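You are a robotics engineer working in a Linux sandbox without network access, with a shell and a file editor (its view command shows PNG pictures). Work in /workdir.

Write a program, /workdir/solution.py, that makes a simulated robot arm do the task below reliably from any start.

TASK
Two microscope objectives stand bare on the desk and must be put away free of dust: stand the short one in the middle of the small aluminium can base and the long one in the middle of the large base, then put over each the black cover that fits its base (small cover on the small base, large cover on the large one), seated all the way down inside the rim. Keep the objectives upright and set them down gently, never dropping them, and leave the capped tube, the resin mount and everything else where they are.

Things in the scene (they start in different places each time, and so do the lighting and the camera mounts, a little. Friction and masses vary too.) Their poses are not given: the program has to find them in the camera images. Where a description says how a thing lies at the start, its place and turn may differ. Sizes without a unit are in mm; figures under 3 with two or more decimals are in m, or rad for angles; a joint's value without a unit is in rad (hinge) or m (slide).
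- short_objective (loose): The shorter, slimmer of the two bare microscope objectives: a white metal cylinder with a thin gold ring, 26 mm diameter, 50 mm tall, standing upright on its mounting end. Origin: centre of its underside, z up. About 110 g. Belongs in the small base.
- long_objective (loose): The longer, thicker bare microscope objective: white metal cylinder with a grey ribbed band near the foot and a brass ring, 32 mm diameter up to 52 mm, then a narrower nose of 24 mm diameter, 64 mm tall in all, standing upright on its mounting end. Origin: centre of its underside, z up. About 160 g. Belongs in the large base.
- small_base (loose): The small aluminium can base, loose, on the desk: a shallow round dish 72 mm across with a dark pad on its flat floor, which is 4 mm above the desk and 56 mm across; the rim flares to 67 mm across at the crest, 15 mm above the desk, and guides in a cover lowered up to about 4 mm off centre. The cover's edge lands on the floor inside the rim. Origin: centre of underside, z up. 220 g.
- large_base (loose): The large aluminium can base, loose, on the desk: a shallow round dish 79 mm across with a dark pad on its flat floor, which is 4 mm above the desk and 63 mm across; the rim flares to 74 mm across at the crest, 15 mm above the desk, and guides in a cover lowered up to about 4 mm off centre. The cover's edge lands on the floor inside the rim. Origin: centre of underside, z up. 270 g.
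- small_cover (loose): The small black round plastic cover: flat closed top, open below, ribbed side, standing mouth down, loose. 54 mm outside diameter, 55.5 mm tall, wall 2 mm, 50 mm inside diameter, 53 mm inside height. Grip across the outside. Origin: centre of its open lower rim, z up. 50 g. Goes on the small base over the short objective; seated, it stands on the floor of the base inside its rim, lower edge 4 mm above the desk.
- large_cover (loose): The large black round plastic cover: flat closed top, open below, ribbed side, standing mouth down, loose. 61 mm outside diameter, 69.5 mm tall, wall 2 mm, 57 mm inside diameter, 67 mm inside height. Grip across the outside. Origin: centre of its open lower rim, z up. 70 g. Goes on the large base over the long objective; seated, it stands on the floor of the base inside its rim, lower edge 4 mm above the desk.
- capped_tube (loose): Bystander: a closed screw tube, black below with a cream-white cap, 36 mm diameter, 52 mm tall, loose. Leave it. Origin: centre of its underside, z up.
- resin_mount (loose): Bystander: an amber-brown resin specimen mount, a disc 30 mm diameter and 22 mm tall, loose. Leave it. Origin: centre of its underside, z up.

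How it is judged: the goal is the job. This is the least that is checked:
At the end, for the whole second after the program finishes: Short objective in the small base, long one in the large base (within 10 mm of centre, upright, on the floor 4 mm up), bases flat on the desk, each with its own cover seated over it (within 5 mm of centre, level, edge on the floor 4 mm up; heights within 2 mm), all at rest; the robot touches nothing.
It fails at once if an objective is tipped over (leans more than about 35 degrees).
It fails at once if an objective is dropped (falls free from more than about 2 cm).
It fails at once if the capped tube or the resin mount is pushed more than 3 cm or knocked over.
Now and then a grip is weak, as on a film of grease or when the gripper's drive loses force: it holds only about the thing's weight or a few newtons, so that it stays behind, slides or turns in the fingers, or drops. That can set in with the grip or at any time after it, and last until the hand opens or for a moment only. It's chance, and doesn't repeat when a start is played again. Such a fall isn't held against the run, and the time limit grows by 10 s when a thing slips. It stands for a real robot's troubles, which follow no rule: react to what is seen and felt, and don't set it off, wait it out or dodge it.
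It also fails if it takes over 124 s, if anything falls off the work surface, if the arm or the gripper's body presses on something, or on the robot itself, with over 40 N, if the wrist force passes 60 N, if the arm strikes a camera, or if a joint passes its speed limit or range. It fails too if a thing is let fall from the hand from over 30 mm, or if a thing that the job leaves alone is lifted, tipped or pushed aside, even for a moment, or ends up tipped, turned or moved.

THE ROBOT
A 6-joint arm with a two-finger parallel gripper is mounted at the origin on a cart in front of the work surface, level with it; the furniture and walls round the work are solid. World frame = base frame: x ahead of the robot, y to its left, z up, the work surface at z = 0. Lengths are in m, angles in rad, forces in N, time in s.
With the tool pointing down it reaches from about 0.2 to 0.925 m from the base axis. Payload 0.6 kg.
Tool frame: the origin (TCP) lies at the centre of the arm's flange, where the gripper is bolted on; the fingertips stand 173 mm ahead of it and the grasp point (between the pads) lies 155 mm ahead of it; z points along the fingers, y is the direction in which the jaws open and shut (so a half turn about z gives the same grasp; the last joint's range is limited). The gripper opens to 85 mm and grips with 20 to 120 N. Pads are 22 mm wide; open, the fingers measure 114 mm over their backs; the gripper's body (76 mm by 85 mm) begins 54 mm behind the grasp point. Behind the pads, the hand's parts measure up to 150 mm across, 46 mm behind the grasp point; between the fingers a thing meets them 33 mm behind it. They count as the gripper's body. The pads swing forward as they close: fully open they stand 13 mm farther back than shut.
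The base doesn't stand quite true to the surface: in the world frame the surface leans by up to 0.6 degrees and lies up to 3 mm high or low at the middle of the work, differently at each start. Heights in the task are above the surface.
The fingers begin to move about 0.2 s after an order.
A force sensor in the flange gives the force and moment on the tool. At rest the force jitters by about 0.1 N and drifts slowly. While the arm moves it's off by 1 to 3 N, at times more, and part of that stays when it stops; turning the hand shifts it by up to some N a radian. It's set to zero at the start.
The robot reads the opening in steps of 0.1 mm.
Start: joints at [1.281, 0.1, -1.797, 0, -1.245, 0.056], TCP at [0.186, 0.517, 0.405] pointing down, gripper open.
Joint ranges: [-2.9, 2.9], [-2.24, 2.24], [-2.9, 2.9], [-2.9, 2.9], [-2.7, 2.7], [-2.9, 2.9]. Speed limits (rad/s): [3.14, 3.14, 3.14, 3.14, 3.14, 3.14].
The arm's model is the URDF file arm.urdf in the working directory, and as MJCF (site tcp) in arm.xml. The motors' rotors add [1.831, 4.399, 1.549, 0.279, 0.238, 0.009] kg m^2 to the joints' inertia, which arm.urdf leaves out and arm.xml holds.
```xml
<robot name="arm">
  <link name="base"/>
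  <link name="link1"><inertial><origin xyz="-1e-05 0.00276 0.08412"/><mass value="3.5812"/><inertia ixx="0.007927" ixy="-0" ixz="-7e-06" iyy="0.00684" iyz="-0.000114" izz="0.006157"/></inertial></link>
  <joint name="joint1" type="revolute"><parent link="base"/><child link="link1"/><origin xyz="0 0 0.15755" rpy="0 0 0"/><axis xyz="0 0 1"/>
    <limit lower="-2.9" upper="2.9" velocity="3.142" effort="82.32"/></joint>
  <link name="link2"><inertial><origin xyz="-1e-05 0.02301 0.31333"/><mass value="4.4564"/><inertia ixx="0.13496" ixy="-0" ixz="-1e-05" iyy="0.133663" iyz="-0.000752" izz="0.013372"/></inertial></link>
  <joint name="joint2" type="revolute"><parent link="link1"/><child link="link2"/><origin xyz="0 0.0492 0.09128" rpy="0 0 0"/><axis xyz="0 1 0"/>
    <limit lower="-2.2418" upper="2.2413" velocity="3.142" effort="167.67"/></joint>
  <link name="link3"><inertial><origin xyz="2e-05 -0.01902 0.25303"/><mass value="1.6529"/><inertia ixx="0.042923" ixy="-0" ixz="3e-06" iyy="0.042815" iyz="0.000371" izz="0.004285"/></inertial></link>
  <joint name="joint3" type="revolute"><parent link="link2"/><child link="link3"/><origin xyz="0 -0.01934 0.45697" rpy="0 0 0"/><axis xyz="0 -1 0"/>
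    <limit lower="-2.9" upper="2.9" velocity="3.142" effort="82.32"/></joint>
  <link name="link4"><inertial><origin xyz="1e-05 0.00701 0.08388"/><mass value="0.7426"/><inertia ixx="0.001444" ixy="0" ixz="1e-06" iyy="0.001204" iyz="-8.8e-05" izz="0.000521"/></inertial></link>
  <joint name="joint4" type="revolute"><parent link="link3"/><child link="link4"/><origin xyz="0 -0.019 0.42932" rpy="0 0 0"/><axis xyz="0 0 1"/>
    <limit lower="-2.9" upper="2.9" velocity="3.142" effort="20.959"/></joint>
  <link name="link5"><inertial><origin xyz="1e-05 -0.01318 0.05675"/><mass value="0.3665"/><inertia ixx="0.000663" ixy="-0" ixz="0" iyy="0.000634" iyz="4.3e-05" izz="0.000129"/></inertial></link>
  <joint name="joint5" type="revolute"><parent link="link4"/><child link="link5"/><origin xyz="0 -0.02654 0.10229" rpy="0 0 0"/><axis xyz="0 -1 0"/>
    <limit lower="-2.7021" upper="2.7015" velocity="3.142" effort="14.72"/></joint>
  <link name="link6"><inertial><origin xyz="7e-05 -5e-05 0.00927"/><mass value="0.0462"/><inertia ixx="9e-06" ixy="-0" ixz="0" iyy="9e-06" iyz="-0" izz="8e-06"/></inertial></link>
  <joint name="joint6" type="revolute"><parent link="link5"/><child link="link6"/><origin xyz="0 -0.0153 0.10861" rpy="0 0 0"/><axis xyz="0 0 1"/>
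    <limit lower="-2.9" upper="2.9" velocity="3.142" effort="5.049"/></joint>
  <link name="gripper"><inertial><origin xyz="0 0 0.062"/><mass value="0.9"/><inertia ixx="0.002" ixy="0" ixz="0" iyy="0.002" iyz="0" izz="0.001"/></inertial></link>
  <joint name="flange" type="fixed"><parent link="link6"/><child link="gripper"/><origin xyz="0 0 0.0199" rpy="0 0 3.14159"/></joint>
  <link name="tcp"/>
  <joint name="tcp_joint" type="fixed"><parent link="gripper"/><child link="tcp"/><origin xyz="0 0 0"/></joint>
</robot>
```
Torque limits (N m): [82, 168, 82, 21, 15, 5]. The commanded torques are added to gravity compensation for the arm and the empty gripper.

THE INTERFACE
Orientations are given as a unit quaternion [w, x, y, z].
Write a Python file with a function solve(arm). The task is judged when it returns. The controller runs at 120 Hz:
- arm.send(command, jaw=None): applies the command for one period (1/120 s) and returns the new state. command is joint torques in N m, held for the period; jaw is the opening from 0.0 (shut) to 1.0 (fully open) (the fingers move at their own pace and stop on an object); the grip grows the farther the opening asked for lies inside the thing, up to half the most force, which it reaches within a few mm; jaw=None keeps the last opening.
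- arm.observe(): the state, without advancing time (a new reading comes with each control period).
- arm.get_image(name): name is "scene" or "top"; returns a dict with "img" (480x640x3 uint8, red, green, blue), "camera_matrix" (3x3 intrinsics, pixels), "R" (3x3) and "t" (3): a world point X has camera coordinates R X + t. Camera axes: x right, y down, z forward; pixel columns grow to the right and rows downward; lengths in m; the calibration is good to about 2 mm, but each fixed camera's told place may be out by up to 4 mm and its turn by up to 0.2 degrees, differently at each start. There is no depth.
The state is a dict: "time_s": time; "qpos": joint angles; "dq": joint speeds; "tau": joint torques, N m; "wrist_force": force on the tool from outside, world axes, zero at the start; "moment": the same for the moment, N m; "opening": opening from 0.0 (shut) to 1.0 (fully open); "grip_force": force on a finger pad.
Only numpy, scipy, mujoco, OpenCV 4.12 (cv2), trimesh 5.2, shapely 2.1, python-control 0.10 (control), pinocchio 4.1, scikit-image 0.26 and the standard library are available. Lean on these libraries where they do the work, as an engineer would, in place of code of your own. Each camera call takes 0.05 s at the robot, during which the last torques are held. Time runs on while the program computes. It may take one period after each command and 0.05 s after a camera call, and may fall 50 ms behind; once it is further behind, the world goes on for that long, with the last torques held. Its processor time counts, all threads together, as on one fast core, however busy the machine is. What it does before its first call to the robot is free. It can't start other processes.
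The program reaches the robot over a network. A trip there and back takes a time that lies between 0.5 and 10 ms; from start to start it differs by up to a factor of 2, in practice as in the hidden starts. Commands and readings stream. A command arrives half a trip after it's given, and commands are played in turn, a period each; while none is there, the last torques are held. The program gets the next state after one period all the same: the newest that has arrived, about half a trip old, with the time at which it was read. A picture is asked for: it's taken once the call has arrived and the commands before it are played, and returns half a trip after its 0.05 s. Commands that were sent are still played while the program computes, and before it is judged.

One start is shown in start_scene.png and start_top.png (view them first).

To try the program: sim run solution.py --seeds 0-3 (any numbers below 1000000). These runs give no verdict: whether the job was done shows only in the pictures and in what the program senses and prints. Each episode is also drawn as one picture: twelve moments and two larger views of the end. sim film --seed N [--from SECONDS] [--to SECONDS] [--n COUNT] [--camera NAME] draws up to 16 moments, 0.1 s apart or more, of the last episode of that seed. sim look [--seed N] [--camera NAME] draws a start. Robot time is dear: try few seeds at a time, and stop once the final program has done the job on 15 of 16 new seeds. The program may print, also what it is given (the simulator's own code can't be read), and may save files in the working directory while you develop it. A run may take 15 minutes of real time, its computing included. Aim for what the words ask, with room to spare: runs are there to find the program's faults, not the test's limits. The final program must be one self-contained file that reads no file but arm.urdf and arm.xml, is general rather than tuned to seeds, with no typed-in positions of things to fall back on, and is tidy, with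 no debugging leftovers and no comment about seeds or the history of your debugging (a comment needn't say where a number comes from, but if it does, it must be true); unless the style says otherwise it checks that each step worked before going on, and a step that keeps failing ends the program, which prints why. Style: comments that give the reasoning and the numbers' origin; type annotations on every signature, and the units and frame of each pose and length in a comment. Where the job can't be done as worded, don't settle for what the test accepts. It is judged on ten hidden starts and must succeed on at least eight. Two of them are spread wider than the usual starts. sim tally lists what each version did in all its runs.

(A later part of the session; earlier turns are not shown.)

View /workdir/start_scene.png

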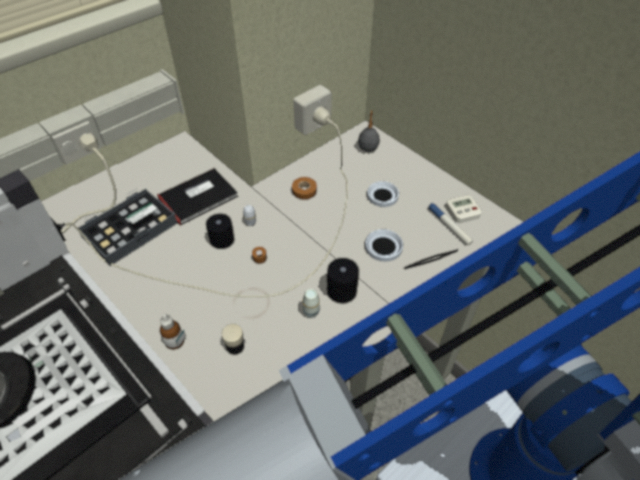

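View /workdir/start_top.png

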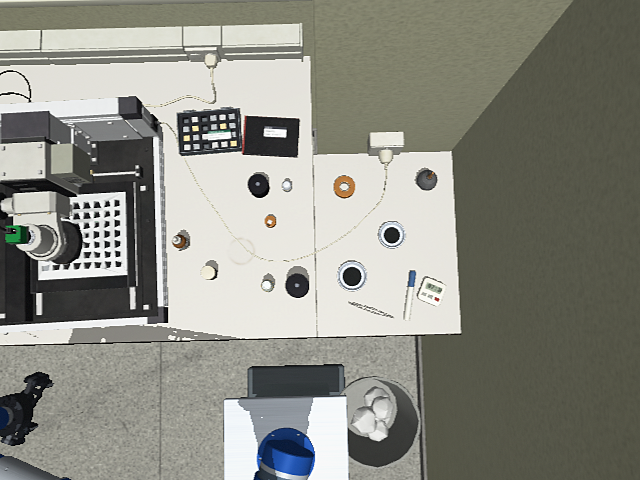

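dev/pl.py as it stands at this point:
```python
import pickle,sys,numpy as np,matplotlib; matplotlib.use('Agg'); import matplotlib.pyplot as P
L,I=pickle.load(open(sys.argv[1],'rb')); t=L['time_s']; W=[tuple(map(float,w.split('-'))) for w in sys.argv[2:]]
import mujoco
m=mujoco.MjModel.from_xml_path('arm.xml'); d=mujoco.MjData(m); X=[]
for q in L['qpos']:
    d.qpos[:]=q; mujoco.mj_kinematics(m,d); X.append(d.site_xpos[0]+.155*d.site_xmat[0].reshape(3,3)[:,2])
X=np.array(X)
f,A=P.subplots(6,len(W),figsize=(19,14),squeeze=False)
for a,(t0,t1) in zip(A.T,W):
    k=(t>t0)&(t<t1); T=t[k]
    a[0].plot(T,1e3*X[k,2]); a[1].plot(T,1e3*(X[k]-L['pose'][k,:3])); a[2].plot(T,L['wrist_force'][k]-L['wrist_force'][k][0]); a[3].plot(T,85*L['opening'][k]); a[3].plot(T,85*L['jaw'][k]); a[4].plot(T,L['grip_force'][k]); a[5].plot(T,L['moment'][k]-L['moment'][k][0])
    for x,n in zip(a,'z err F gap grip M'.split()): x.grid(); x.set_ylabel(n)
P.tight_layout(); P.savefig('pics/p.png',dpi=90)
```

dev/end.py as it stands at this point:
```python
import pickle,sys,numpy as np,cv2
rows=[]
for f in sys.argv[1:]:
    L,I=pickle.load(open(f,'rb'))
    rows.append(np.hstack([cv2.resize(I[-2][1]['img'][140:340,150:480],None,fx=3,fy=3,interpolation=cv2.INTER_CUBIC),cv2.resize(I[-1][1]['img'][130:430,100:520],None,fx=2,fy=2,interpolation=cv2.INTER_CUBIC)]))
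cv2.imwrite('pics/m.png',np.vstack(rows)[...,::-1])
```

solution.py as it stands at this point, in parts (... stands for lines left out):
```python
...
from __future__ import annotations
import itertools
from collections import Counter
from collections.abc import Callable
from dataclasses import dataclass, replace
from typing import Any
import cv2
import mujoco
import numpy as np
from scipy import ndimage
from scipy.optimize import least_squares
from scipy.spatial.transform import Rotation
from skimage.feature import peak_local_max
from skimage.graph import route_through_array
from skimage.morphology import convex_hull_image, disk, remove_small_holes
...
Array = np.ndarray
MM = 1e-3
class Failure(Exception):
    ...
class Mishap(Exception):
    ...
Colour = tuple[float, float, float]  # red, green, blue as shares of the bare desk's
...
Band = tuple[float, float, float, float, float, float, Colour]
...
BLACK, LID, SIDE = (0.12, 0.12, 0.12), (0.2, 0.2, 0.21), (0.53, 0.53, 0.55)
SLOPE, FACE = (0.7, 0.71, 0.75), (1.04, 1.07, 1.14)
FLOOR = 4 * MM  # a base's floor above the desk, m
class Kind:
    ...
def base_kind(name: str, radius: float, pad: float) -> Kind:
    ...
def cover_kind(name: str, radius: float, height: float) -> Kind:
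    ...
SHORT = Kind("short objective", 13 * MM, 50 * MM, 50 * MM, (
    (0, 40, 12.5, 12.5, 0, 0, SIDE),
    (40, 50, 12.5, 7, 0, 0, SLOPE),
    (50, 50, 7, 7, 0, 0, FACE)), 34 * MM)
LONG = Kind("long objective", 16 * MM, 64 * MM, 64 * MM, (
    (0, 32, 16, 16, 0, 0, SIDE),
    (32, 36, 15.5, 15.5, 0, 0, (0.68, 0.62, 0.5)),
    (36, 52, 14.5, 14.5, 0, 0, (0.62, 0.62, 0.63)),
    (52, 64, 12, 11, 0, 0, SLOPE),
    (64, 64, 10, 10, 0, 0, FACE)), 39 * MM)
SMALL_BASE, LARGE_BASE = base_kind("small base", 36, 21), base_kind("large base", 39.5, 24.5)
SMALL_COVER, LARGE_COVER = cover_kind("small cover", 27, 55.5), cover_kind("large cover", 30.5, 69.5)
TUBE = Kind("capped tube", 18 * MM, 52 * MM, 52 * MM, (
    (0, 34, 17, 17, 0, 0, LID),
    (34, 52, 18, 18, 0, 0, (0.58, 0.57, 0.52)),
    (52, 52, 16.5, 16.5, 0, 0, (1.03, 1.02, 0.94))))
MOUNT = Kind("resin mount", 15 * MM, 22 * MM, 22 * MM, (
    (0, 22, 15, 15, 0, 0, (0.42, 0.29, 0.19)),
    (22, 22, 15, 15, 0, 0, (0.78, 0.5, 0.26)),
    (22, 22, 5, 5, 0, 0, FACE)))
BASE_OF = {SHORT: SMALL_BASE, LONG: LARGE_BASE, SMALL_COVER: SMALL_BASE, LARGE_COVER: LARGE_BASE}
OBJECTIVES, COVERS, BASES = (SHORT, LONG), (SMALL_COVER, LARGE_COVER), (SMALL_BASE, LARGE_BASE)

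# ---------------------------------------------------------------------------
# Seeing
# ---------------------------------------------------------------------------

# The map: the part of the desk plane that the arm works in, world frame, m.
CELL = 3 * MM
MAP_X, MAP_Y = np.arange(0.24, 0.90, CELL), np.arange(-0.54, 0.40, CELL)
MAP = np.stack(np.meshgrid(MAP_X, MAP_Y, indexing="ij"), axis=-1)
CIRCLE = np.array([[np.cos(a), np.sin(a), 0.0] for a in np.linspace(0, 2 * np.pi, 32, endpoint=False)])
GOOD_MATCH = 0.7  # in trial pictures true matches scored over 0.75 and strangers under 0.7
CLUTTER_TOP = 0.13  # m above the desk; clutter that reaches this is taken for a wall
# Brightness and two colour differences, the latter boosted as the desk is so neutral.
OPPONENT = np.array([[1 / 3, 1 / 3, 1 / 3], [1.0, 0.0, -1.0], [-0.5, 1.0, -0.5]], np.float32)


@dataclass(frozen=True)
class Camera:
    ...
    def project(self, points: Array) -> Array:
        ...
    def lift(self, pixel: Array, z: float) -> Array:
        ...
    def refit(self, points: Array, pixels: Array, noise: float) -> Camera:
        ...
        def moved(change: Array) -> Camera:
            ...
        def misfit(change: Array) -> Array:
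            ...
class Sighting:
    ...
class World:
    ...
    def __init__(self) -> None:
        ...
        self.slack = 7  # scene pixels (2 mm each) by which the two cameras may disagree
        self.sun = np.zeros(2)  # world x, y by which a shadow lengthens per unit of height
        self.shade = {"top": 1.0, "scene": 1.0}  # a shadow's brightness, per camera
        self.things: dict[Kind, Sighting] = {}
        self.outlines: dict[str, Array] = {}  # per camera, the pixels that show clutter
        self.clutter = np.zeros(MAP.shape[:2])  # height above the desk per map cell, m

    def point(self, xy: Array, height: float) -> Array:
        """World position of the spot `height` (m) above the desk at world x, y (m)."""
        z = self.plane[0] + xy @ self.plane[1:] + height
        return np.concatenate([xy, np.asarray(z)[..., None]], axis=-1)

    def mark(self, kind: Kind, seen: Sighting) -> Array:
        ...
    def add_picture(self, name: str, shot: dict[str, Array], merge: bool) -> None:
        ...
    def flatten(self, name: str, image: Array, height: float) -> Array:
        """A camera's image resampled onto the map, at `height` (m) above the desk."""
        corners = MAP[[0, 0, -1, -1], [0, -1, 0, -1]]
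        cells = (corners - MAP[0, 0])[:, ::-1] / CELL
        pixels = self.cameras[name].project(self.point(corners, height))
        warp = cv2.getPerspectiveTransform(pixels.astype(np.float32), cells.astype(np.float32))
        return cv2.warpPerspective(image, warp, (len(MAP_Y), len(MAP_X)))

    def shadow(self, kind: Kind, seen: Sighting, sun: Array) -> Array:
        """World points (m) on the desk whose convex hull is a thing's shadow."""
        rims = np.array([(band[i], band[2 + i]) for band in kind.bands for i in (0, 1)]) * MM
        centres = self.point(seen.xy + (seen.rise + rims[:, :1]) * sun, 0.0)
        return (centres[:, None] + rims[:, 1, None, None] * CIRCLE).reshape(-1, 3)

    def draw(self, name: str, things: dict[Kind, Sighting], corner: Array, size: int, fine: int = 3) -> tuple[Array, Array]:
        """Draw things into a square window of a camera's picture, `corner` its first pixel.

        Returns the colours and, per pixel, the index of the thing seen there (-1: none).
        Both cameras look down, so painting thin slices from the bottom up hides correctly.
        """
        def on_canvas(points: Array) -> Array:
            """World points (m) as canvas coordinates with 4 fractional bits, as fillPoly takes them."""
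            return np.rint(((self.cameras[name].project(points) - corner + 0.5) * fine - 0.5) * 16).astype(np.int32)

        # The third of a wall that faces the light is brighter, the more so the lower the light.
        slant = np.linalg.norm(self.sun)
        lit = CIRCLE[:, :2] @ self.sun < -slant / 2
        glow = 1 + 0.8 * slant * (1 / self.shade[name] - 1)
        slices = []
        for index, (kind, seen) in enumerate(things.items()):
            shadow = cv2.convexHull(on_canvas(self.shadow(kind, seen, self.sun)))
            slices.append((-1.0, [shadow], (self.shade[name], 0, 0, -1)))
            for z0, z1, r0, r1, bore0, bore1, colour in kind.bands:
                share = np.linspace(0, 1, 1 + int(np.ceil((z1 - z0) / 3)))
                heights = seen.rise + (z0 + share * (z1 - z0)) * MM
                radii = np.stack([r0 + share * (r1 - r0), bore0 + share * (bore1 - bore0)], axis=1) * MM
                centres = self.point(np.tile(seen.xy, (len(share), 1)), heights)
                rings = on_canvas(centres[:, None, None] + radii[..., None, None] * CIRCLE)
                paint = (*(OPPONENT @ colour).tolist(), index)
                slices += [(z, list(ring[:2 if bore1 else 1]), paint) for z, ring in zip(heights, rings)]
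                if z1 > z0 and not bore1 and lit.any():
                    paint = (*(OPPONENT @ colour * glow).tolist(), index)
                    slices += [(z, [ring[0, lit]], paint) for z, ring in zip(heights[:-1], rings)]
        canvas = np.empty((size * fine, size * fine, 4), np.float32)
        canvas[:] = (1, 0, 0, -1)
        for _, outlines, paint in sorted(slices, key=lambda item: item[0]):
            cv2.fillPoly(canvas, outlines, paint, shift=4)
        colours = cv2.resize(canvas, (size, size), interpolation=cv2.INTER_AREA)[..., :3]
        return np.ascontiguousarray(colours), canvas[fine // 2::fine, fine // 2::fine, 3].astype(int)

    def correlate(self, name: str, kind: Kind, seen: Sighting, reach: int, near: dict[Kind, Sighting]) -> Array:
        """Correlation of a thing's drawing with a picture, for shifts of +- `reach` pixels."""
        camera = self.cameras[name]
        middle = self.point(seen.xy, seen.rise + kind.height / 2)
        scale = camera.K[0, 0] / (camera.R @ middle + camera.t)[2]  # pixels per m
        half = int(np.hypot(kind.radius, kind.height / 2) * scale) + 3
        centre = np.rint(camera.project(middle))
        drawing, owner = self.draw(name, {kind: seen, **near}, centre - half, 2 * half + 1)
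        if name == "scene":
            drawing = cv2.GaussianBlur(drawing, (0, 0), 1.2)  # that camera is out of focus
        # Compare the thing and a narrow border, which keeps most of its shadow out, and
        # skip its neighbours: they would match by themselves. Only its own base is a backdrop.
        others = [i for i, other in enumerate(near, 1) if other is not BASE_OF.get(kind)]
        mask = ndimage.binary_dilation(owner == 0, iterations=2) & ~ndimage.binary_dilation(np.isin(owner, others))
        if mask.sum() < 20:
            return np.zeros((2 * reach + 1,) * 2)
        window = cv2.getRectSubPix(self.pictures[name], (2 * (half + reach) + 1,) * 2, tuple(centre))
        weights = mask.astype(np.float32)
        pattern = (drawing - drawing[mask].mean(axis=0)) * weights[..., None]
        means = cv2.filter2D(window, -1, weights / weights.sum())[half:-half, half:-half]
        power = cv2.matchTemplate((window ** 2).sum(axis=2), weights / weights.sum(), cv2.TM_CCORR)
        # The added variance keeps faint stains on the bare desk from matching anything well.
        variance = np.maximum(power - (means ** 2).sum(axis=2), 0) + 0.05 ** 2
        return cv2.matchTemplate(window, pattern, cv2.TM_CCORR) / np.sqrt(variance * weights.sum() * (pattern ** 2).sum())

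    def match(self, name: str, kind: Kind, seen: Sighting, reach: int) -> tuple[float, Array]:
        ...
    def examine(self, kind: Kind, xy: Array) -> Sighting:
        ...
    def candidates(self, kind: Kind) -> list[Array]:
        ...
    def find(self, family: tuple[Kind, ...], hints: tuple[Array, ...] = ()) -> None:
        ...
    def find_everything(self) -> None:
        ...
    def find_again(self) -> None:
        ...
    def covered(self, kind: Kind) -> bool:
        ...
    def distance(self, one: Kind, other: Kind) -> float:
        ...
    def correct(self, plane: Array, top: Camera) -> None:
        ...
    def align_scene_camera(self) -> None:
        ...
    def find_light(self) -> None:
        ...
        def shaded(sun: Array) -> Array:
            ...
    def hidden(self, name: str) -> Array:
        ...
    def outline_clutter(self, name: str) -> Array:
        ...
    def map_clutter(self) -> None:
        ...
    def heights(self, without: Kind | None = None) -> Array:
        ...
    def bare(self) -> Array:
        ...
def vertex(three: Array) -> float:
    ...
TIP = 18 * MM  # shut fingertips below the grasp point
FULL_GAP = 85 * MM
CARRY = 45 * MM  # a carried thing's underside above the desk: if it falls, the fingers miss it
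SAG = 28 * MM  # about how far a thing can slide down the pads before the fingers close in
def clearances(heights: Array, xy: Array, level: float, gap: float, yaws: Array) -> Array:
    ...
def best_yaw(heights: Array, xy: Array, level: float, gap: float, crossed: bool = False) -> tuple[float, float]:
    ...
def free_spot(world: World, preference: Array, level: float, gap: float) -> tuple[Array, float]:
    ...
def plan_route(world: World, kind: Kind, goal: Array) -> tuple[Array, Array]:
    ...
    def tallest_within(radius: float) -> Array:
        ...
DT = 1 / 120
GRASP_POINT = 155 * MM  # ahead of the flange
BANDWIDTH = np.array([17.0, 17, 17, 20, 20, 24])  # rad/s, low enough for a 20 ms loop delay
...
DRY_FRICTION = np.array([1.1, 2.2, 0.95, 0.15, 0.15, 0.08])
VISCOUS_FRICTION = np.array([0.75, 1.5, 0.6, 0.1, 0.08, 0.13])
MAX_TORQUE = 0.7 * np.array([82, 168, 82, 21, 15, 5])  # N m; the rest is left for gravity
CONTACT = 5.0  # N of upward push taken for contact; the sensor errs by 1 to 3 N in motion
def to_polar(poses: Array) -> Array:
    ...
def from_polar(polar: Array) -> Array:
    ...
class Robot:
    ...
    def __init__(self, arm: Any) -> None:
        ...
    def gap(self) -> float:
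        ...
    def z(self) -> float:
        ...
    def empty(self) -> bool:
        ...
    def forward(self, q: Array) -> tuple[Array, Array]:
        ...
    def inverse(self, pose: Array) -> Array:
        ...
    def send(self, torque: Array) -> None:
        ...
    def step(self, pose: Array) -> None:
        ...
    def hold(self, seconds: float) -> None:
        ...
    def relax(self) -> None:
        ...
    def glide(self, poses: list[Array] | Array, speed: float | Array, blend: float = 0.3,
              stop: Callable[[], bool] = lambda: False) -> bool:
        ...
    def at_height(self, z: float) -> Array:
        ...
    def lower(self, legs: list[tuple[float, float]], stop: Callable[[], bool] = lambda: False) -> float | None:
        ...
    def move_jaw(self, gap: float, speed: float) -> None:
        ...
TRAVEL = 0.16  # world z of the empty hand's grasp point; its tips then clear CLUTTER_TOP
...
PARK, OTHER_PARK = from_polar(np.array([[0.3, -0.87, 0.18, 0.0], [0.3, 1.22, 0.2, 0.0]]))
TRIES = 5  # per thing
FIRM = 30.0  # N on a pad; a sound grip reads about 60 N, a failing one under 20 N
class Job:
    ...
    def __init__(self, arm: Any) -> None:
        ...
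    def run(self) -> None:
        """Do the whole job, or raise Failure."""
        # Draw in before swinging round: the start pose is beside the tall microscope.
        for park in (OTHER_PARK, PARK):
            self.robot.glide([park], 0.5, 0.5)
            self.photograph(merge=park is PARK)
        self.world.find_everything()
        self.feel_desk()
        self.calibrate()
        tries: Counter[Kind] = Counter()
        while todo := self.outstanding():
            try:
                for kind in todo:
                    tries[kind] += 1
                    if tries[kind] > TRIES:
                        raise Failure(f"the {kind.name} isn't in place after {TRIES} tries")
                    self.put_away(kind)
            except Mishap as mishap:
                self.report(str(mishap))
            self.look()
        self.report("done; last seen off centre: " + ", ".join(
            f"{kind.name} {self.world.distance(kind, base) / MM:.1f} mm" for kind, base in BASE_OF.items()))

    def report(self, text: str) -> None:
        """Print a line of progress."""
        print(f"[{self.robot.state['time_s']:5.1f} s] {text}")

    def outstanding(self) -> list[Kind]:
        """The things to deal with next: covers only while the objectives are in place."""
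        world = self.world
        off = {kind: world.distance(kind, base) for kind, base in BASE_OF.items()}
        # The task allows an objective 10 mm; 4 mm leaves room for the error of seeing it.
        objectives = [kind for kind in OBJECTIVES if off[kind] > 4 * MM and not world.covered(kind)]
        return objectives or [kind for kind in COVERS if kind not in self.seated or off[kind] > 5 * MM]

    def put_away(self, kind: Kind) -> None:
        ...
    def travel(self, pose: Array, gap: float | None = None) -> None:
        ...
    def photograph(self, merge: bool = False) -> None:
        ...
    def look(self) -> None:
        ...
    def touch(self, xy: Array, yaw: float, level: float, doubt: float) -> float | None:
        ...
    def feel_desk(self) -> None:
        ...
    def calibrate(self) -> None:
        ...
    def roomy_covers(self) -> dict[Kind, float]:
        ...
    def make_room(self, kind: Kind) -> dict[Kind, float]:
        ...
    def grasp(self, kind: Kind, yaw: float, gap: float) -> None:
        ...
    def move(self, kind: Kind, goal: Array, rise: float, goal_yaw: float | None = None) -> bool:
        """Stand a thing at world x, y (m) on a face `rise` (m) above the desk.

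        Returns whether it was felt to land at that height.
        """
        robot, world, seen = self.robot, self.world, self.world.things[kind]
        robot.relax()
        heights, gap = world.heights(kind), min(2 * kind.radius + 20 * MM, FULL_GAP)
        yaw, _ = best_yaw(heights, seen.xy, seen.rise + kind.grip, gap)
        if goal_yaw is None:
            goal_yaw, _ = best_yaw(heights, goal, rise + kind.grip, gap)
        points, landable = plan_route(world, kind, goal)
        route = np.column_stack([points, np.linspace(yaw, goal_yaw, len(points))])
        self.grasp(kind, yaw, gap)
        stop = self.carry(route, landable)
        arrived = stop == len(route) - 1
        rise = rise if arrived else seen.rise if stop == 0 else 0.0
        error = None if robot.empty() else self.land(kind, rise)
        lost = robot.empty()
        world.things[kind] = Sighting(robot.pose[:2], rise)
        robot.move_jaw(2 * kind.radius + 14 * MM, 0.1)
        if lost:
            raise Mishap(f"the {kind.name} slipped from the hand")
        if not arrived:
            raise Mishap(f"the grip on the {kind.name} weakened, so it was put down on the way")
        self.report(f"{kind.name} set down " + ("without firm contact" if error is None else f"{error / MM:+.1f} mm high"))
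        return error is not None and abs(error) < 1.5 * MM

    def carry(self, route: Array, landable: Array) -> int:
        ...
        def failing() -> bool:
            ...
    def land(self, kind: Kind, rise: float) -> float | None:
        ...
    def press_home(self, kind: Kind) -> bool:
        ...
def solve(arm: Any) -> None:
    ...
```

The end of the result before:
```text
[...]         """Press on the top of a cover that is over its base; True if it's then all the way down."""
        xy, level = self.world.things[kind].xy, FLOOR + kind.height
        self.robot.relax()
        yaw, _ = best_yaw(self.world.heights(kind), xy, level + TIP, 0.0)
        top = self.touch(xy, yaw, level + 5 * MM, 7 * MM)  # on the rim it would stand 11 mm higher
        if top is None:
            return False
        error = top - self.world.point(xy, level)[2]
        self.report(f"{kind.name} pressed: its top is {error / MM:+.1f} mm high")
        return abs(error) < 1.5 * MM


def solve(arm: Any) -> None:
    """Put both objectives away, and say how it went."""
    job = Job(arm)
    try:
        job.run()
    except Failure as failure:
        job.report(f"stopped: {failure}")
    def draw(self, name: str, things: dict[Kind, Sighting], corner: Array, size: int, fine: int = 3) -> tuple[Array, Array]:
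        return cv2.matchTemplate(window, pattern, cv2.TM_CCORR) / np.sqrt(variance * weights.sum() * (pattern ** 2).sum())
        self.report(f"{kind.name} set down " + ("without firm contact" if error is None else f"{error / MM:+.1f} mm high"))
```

```bash
cd /workdir; python - <<'E'
s=open('solution.py').read()
def rep(a,b):
    global s
    assert s.count(a)>=1,a
    s=s.replace(a,b)
rep("GOOD_MATCH = 0.7  # in trial pictures true matches scored over 0.75 and strangers under 0.7","GOOD_MATCH = 0.7  # in trial pictures things scored over 0.75, an empty base under 0.65")
rep("def shadow(self, kind: Kind, seen: Sighting, sun: Array)","def shadow(self, kind: Kind, seen: Sighting)")
rep("rims[:, :1]) * sun, 0.0)","rims[:, :1]) * self.sun, 0.0)")
rep("self.shadow(kind, seen, self.sun)","self.shadow(kind, seen)")
rep('''corner: Array, size: int, fine: int = 3) -> tuple[Array, Array]:
        """Draw things into a square window of a camera's picture, `corner` its first pixel.

        Returns''','''corner: Array, size: int,
             fine: int = 3) -> tuple[Array, Array]:
        """Draw things into a square window of a camera's picture, `corner` its first pixel.

        `size` is in pixels, each sampled `fine` times in both directions.
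        Returns''')
rep('''        return cv2.matchTemplate(window, pattern, cv2.TM_CCORR) / np.sqrt(variance * weights.sum() * (pattern ** 2).sum())
''','''        norm = np.sqrt(variance * weights.sum() * (pattern ** 2).sum())
        return cv2.matchTemplate(window, pattern, cv2.TM_CCORR) / norm
''')
rep('''        self.report(f"{kind.name} set down " + ("without firm contact" if error is None else f"{error / MM:+.1f} mm high"))
''','''        how = "without firm contact" if error is None else f"{error / MM:+.1f} mm high"
        self.report(f"{kind.name} set down {how}")
''')
rep('''        self.report("done; last seen off centre: " + ", ".join(
            f"{kind.name} {self.world.distance(kind, base) / MM:.1f} mm" for kind, base in BASE_OF.items()))
''','''        self.sum_up()
''')
rep('''    def outstanding(''','''    def sum_up(self) -> None:
        """Print how well things are centred, and whether the bystanders are where they were."""
        world = self.world
        self.report("done; last seen off centre: " + ", ".join(
            f"{kind.name} {world.distance(kind, base) / MM:.1f} mm" for kind, base in BASE_OF.items()))
        for kind in (TUBE, MOUNT):
            first = world.things[kind].xy
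            shift = np.linalg.norm(world.examine(kind, first).xy - first)
            self.report(f"the {kind.name} is seen {shift / MM:.1f} mm from its first place")

    def outstanding(''')
rep("def point(self, xy: Array, height: float)","def point(self, xy: Array, height: float | Array)")
rep("MAP_X, MAP_Y = np","MAP_X, MAP_Y = np")
open('solution.py','w').write(s)
r=open('dev/run.py').read()
open('dev/inj1.py','w').write(r+'''
_r=mod.Job.roomy_covers; _m=mod.Job.move; done=set()
mod.Job.roomy_covers=lambda s:{}
def mv(s,k,g,rise,y=None):
    if rise and k not in done and k in (mod.SHORT,mod.SMALL_COVER):
        done.add(k); g=g+([.005,.004] if k is mod.SHORT else [.0,.004])
    return _m(s,k,g,rise,y)
mod.Job.move=mv
''')
open('dev/inj2.py','w').write(r+'''
_m=mod.Job.move; done=set()
def mv(s,k,g,rise,y=None):
    if rise and k not in done and k in mod.COVERS:
        done.add(k)
        if k is mod.SMALL_COVER: _m(s,k,g,rise,y); return False
        g=g+[.006,.005]
    return _m(s,k,g,rise,y)
mod.Job.move=mv
''')
E
sim run dev/inj1.py --seeds 5 > o1.txt & sim run dev/inj2.py --seeds 13 > o2.txt; wait; cat o1.txt o2.txt; rm o1.txt o2.txt
```

```text
seed 5: ran (84.38 s, 2.55 s of it while the program computed)
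  peaks (forces smoothed over 0.04 s; joint_speed as a share of its limit): {'wrist_N': 8.99, 'joint_speed': 0.6}
  printed:
    [ 23.0 s] small cover set down +0.5 mm high
    [ 33.5 s] the top camera was out by [[-1.0, -0.3]] mm
    [ 43.1 s] short objective set down +0.2 mm high
    [ 52.2 s] long objective set down +0.3 mm high
    [ 60.9 s] short objective set down +0.3 mm high
    [ 72.4 s] small cover set down +0.6 mm high
    [ 81.2 s] large cover set down +0.6 mm high
    [ 83.0 s] done; last seen off centre: short objective 0.5 mm, long objective 1.6 mm, small cover 3.9 mm, large cover 2.2 mm
    [ 83.0 s] the capped tube is seen 0.1 mm from its first place
    [ 83.0 s] the resin mount is seen 0.0 mm from its first place
    /workdir/data/log_150939.pkl
seed 5 drawn, picture: /workdir/pics/film_26_5.png
1 run
seed 13: ran (79.85 s, 2.76 s of it while the program computed)
  peaks (forces smoothed over 0.04 s; joint_speed as a share of its limit): {'wrist_N': 9.46, 'joint_speed': 0.63}
  printed:
    [ 33.2 s] the top camera was out by [[2.4, 0.5], [2.3, 1.4]] mm
    [ 41.5 s] short objective set down +0.2 mm high
    [ 49.0 s] long objective set down +0.4 mm high
    [ 59.6 s] small cover set down +0.5 mm high
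    [ 68.3 s] large cover set down +5.3 mm high
    [ 73.8 s] small cover pressed: its top is -0.1 mm high
    [ 76.9 s] large cover pressed: its top is -0.1 mm high
    [ 78.4 s] done; last seen off centre: short objective 0.9 mm, long objective 0.6 mm, small cover 0.8 mm, large cover 3.0 mm
    [ 78.4 s] the capped tube is seen 0.0 mm from its first place
    [ 78.4 s] the resin mount is seen 0.0 mm from its first place
    /workdir/data/log_150909.pkl
seed 13 drawn, picture: /workdir/pics/film_25_13.png
1 run
```

```bash
cd /workdir; python dev/pl.py data/log_150909.pkl 66-69.5 74.5-77.5; python dev/end.py data/log_150939.pkl data/log_150909.pkl
```

View /workdir/pics/m.png

View /workdir/pics/p.png

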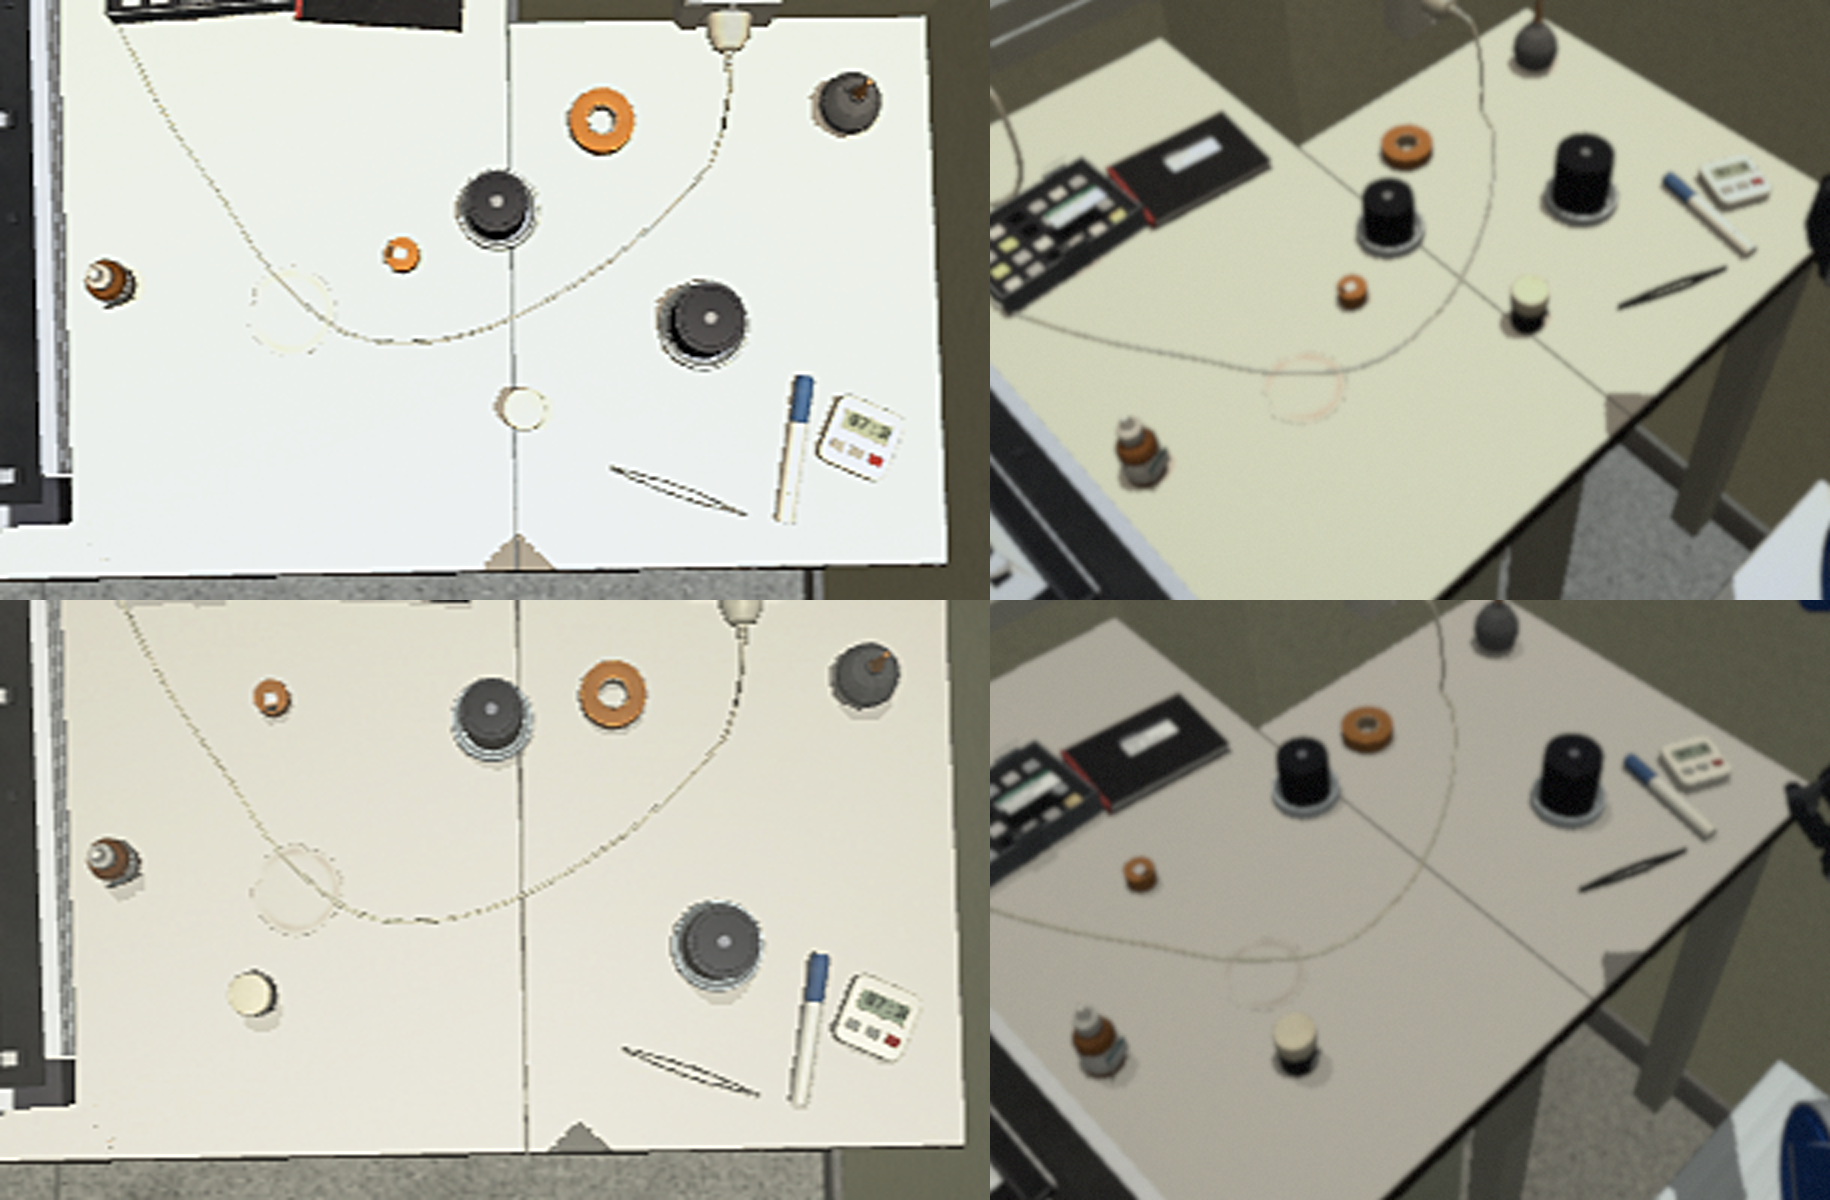

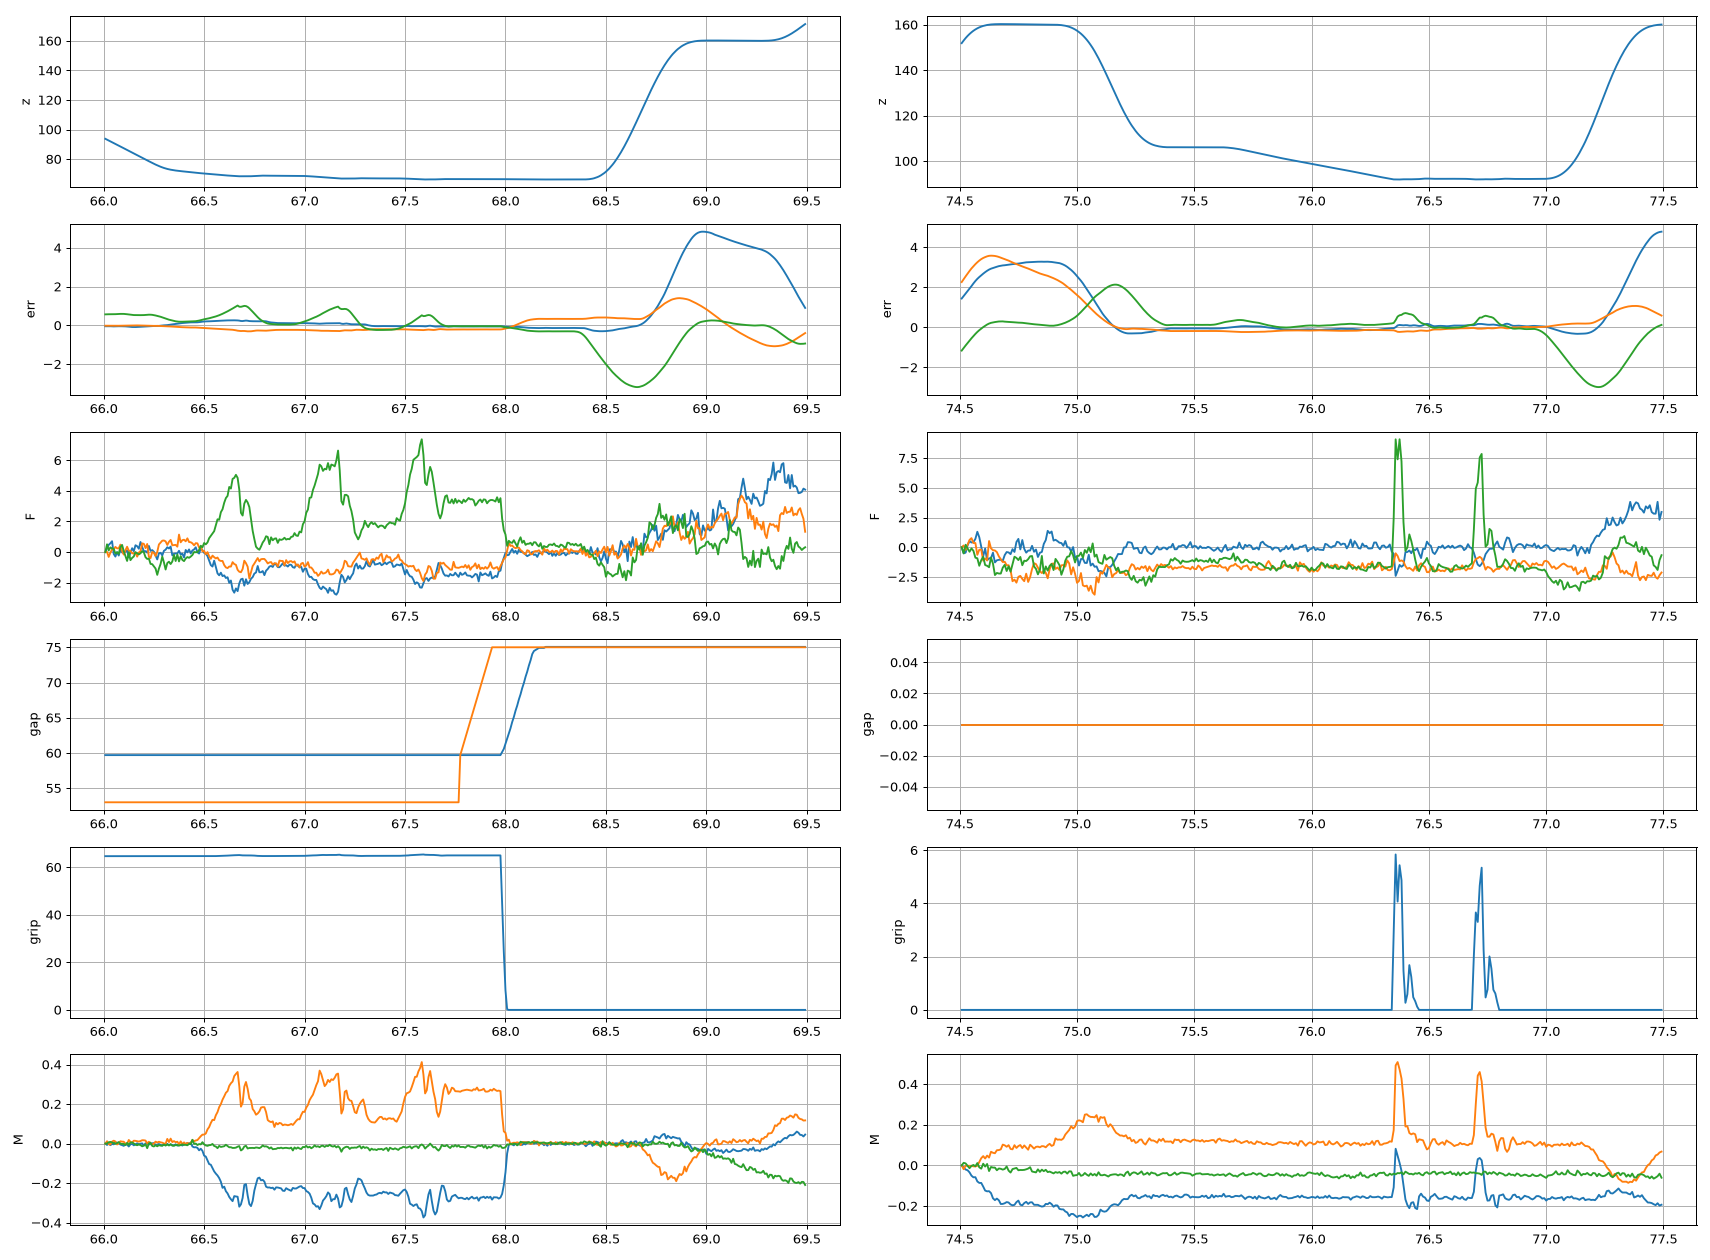

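```bash
cd /workdir; sim run solution.py --seeds 100-103; sim run solution.py --seeds 104-107
```

```text
seed 100: ran (75.38 s, 2.8 s of it while the program computed)
  peaks (forces smoothed over 0.04 s; joint_speed as a share of its limit): {'wrist_N': 8.7, 'joint_speed': 0.62}
  printed:
    [ 33.7 s] the top camera was out by [[-2.6, -6.6], [-1.7, -6.3]] mm
    [ 42.4 s] short objective set down +0.2 mm high
    [ 50.9 s] long objective set down +0.3 mm high
    [ 63.1 s] small cover set down +0.5 mm high
    [ 72.3 s] large cover set down +0.5 mm high
    [ 74.0 s] done; last seen off centre: short objective 0.8 mm, long objective 0.6 mm, small cover 0.8 mm, large cover 2.4 mm
    [ 74.0 s] the capped tube is seen 0.3 mm from its first place
    [ 74.0 s] the resin mount is seen 0.0 mm from its first place
seed 101: ran (74.28 s, 2.62 s of it while the program computed)
  peaks (forces smoothed over 0.04 s; joint_speed as a share of its limit): {'wrist_N': 8.93, 'joint_speed': 0.62}
  printed:
    [ 34.5 s] the top camera was out by [[1.6, 0.0], [1.8, 0.6]] mm
    [ 43.0 s] short objective set down +0.3 mm high
    [ 51.4 s] long objective set down +0.3 mm high
    [ 61.9 s] small cover set down +0.7 mm high
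    [ 71.2 s] large cover set down +0.8 mm high
    [ 72.9 s] done; last seen off centre: short objective 0.4 mm, long objective 0.8 mm, small cover 0.6 mm, large cover 0.6 mm
    [ 72.9 s] the capped tube is seen 0.3 mm from its first place
    [ 72.9 s] the resin mount is seen 0.0 mm from its first place
seed 102: ran (74.02 s, 2.59 s of it while the program computed)
  peaks (forces smoothed over 0.04 s; joint_speed as a share of its limit): {'wrist_N': 8.72, 'joint_speed': 0.62}
  printed:
    [ 26.3 s] the top camera was out by [[5.1, 2.9]] mm
    [ 33.9 s] short objective set down +0.2 mm high
    [ 38.8 s] the grip on the long objective weakened, so it was put down on the way
    [ 48.8 s] long objective set down +0.3 mm high
    [ 60.6 s] small cover set down +0.5 mm high
    [ 70.4 s] large cover set down +0.6 mm high
    [ 72.6 s] done; last seen off centre: short objective 0.5 mm, long objective 0.2 mm, small cover 0.7 mm, large cover 0.5 mm
    [ 72.6 s] the capped tube is seen 0.2 mm from its first place
    [ 72.6 s] the resin mount is seen 0.1 mm from its first place
seed 103: ran (78.56 s, 2.76 s of it while the program computed)
  peaks (forces smoothed over 0.04 s; joint_speed as a share of its limit): {'wrist_N': 8.62, 'joint_speed': 0.61}
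  printed:
    [ 34.5 s] the top camera was out by [[0.8, 8.2], [0.3, 9.1]] mm
    [ 43.0 s] short objective set down +0.3 mm high
    [ 52.1 s] long objective set down +0.4 mm high
    [ 63.1 s] small cover set down +0.5 mm high
    [ 75.0 s] large cover set down +0.8 mm high
    [ 77.2 s] done; last seen off centre: short objective 0.4 mm, long objective 0.5 mm, small cover 0.8 mm, large cover 0.7 mm
    [ 77.2 s] the capped tube is seen 0.1 mm from its first place
    [ 77.2 s] the resin mount is seen 0.1 mm from its first place
seed 100 drawn, picture: /workdir/pics/film_30_100.png
seed 101 drawn, picture: /workdir/pics/film_30_101.png
seed 102 drawn, picture: /workdir/pics/film_30_102.png
seed 103 drawn, picture: /workdir/pics/film_30_103.png
4 run
seed 104: ran (73.88 s, 2.68 s of it while the program computed)
  peaks (forces smoothed over 0.04 s; joint_speed as a share of its limit): {'wrist_N': 8.6, 'joint_speed': 0.61}
  printed:
    [ 34.4 s] the top camera was out by [[-5.3, 0.5], [-5.8, -0.0]] mm
    [ 42.7 s] short objective set down +0.3 mm high
    [ 50.2 s] long objective set down +0.4 mm high
    [ 61.8 s] small cover set down +0.5 mm high
    [ 70.8 s] large cover set down +0.9 mm high
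    [ 72.5 s] done; last seen off centre: short objective 0.8 mm, long objective 0.9 mm, small cover 0.7 mm, large cover 0.8 mm
    [ 72.5 s] the capped tube is seen 0.1 mm from its first place
    [ 72.5 s] the resin mount is seen 0.0 mm from its first place
seed 105: ran (86.51 s, 2.8 s of it while the program computed)
  peaks (forces smoothed over 0.04 s; joint_speed as a share of its limit): {'wrist_N': 13.87, 'joint_speed': 0.61}
  printed:
    [ 18.9 s] poor grip on the small cover: 52.2 mm wide, 2 N
    [ 24.0 s] the hand met something on the way down to the small cover
    [ 44.2 s] the top camera was out by [[2.6, 7.2], [3.1, 6.5]] mm
    [ 53.8 s] short objective set down +0.2 mm high
    [ 62.4 s] long objective set down +0.4 mm high
    [ 73.6 s] small cover set down +0.5 mm high
    [ 83.5 s] large cover set down +0.8 mm high
    [ 85.1 s] done; last seen off centre: short objective 0.9 mm, long objective 0.8 mm, small cover 1.2 mm, large cover 0.7 mm
    [ 85.1 s] the capped tube is seen 0.1 mm from its first place
    [ 85.1 s] the resin mount is seen 0.1 mm from its first place
seed 106: ran (7.16 s, 2.49 s of it while the program computed)
  peaks (forces smoothed over 0.04 s; joint_speed as a share of its limit): {'wrist_N': 1.82, 'joint_speed': 0.51}
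  printed:
    [  3.3 s] stopped: the short objective isn't to be seen standing upright on the desk
seed 107: ran (88.41 s, 2.69 s of it while the program computed)
  peaks (forces smoothed over 0.04 s; joint_speed as a share of its limit): {'wrist_N': 8.78, 'joint_speed': 0.62}
  printed:
    [ 27.4 s] poor grip on the large cover: 59.8 mm wide, 9 N
    [ 35.2 s] the top camera was out by [[1.6, -3.3], [1.6, -3.1]] mm
    [ 46.0 s] short objective set down +0.2 mm high
    [ 56.4 s] long objective set down +0.3 mm high
    [ 68.4 s] small cover set down +0.5 mm high
    [ 74.2 s] the grip on the large cover weakened, so it was put down on the way
    [ 85.0 s] large cover set down +0.5 mm high
    [ 87.0 s] done; last seen off centre: short objective 0.9 mm, long objective 0.3 mm, small cover 0.3 mm, large cover 0.6 mm
    [ 87.0 s] the capped tube is seen 0.1 mm from its first place
    [ 87.0 s] the resin mount is seen 0.0 mm from its first place
seed 104 drawn, picture: /workdir/pics/film_34_104.png
seed 105 drawn, picture: /workdir/pics/film_34_105.png
seed 106 drawn, picture: /workdir/pics/film_34_106.png
seed 107 drawn, picture: /workdir/pics/film_34_107.png
4 run
```

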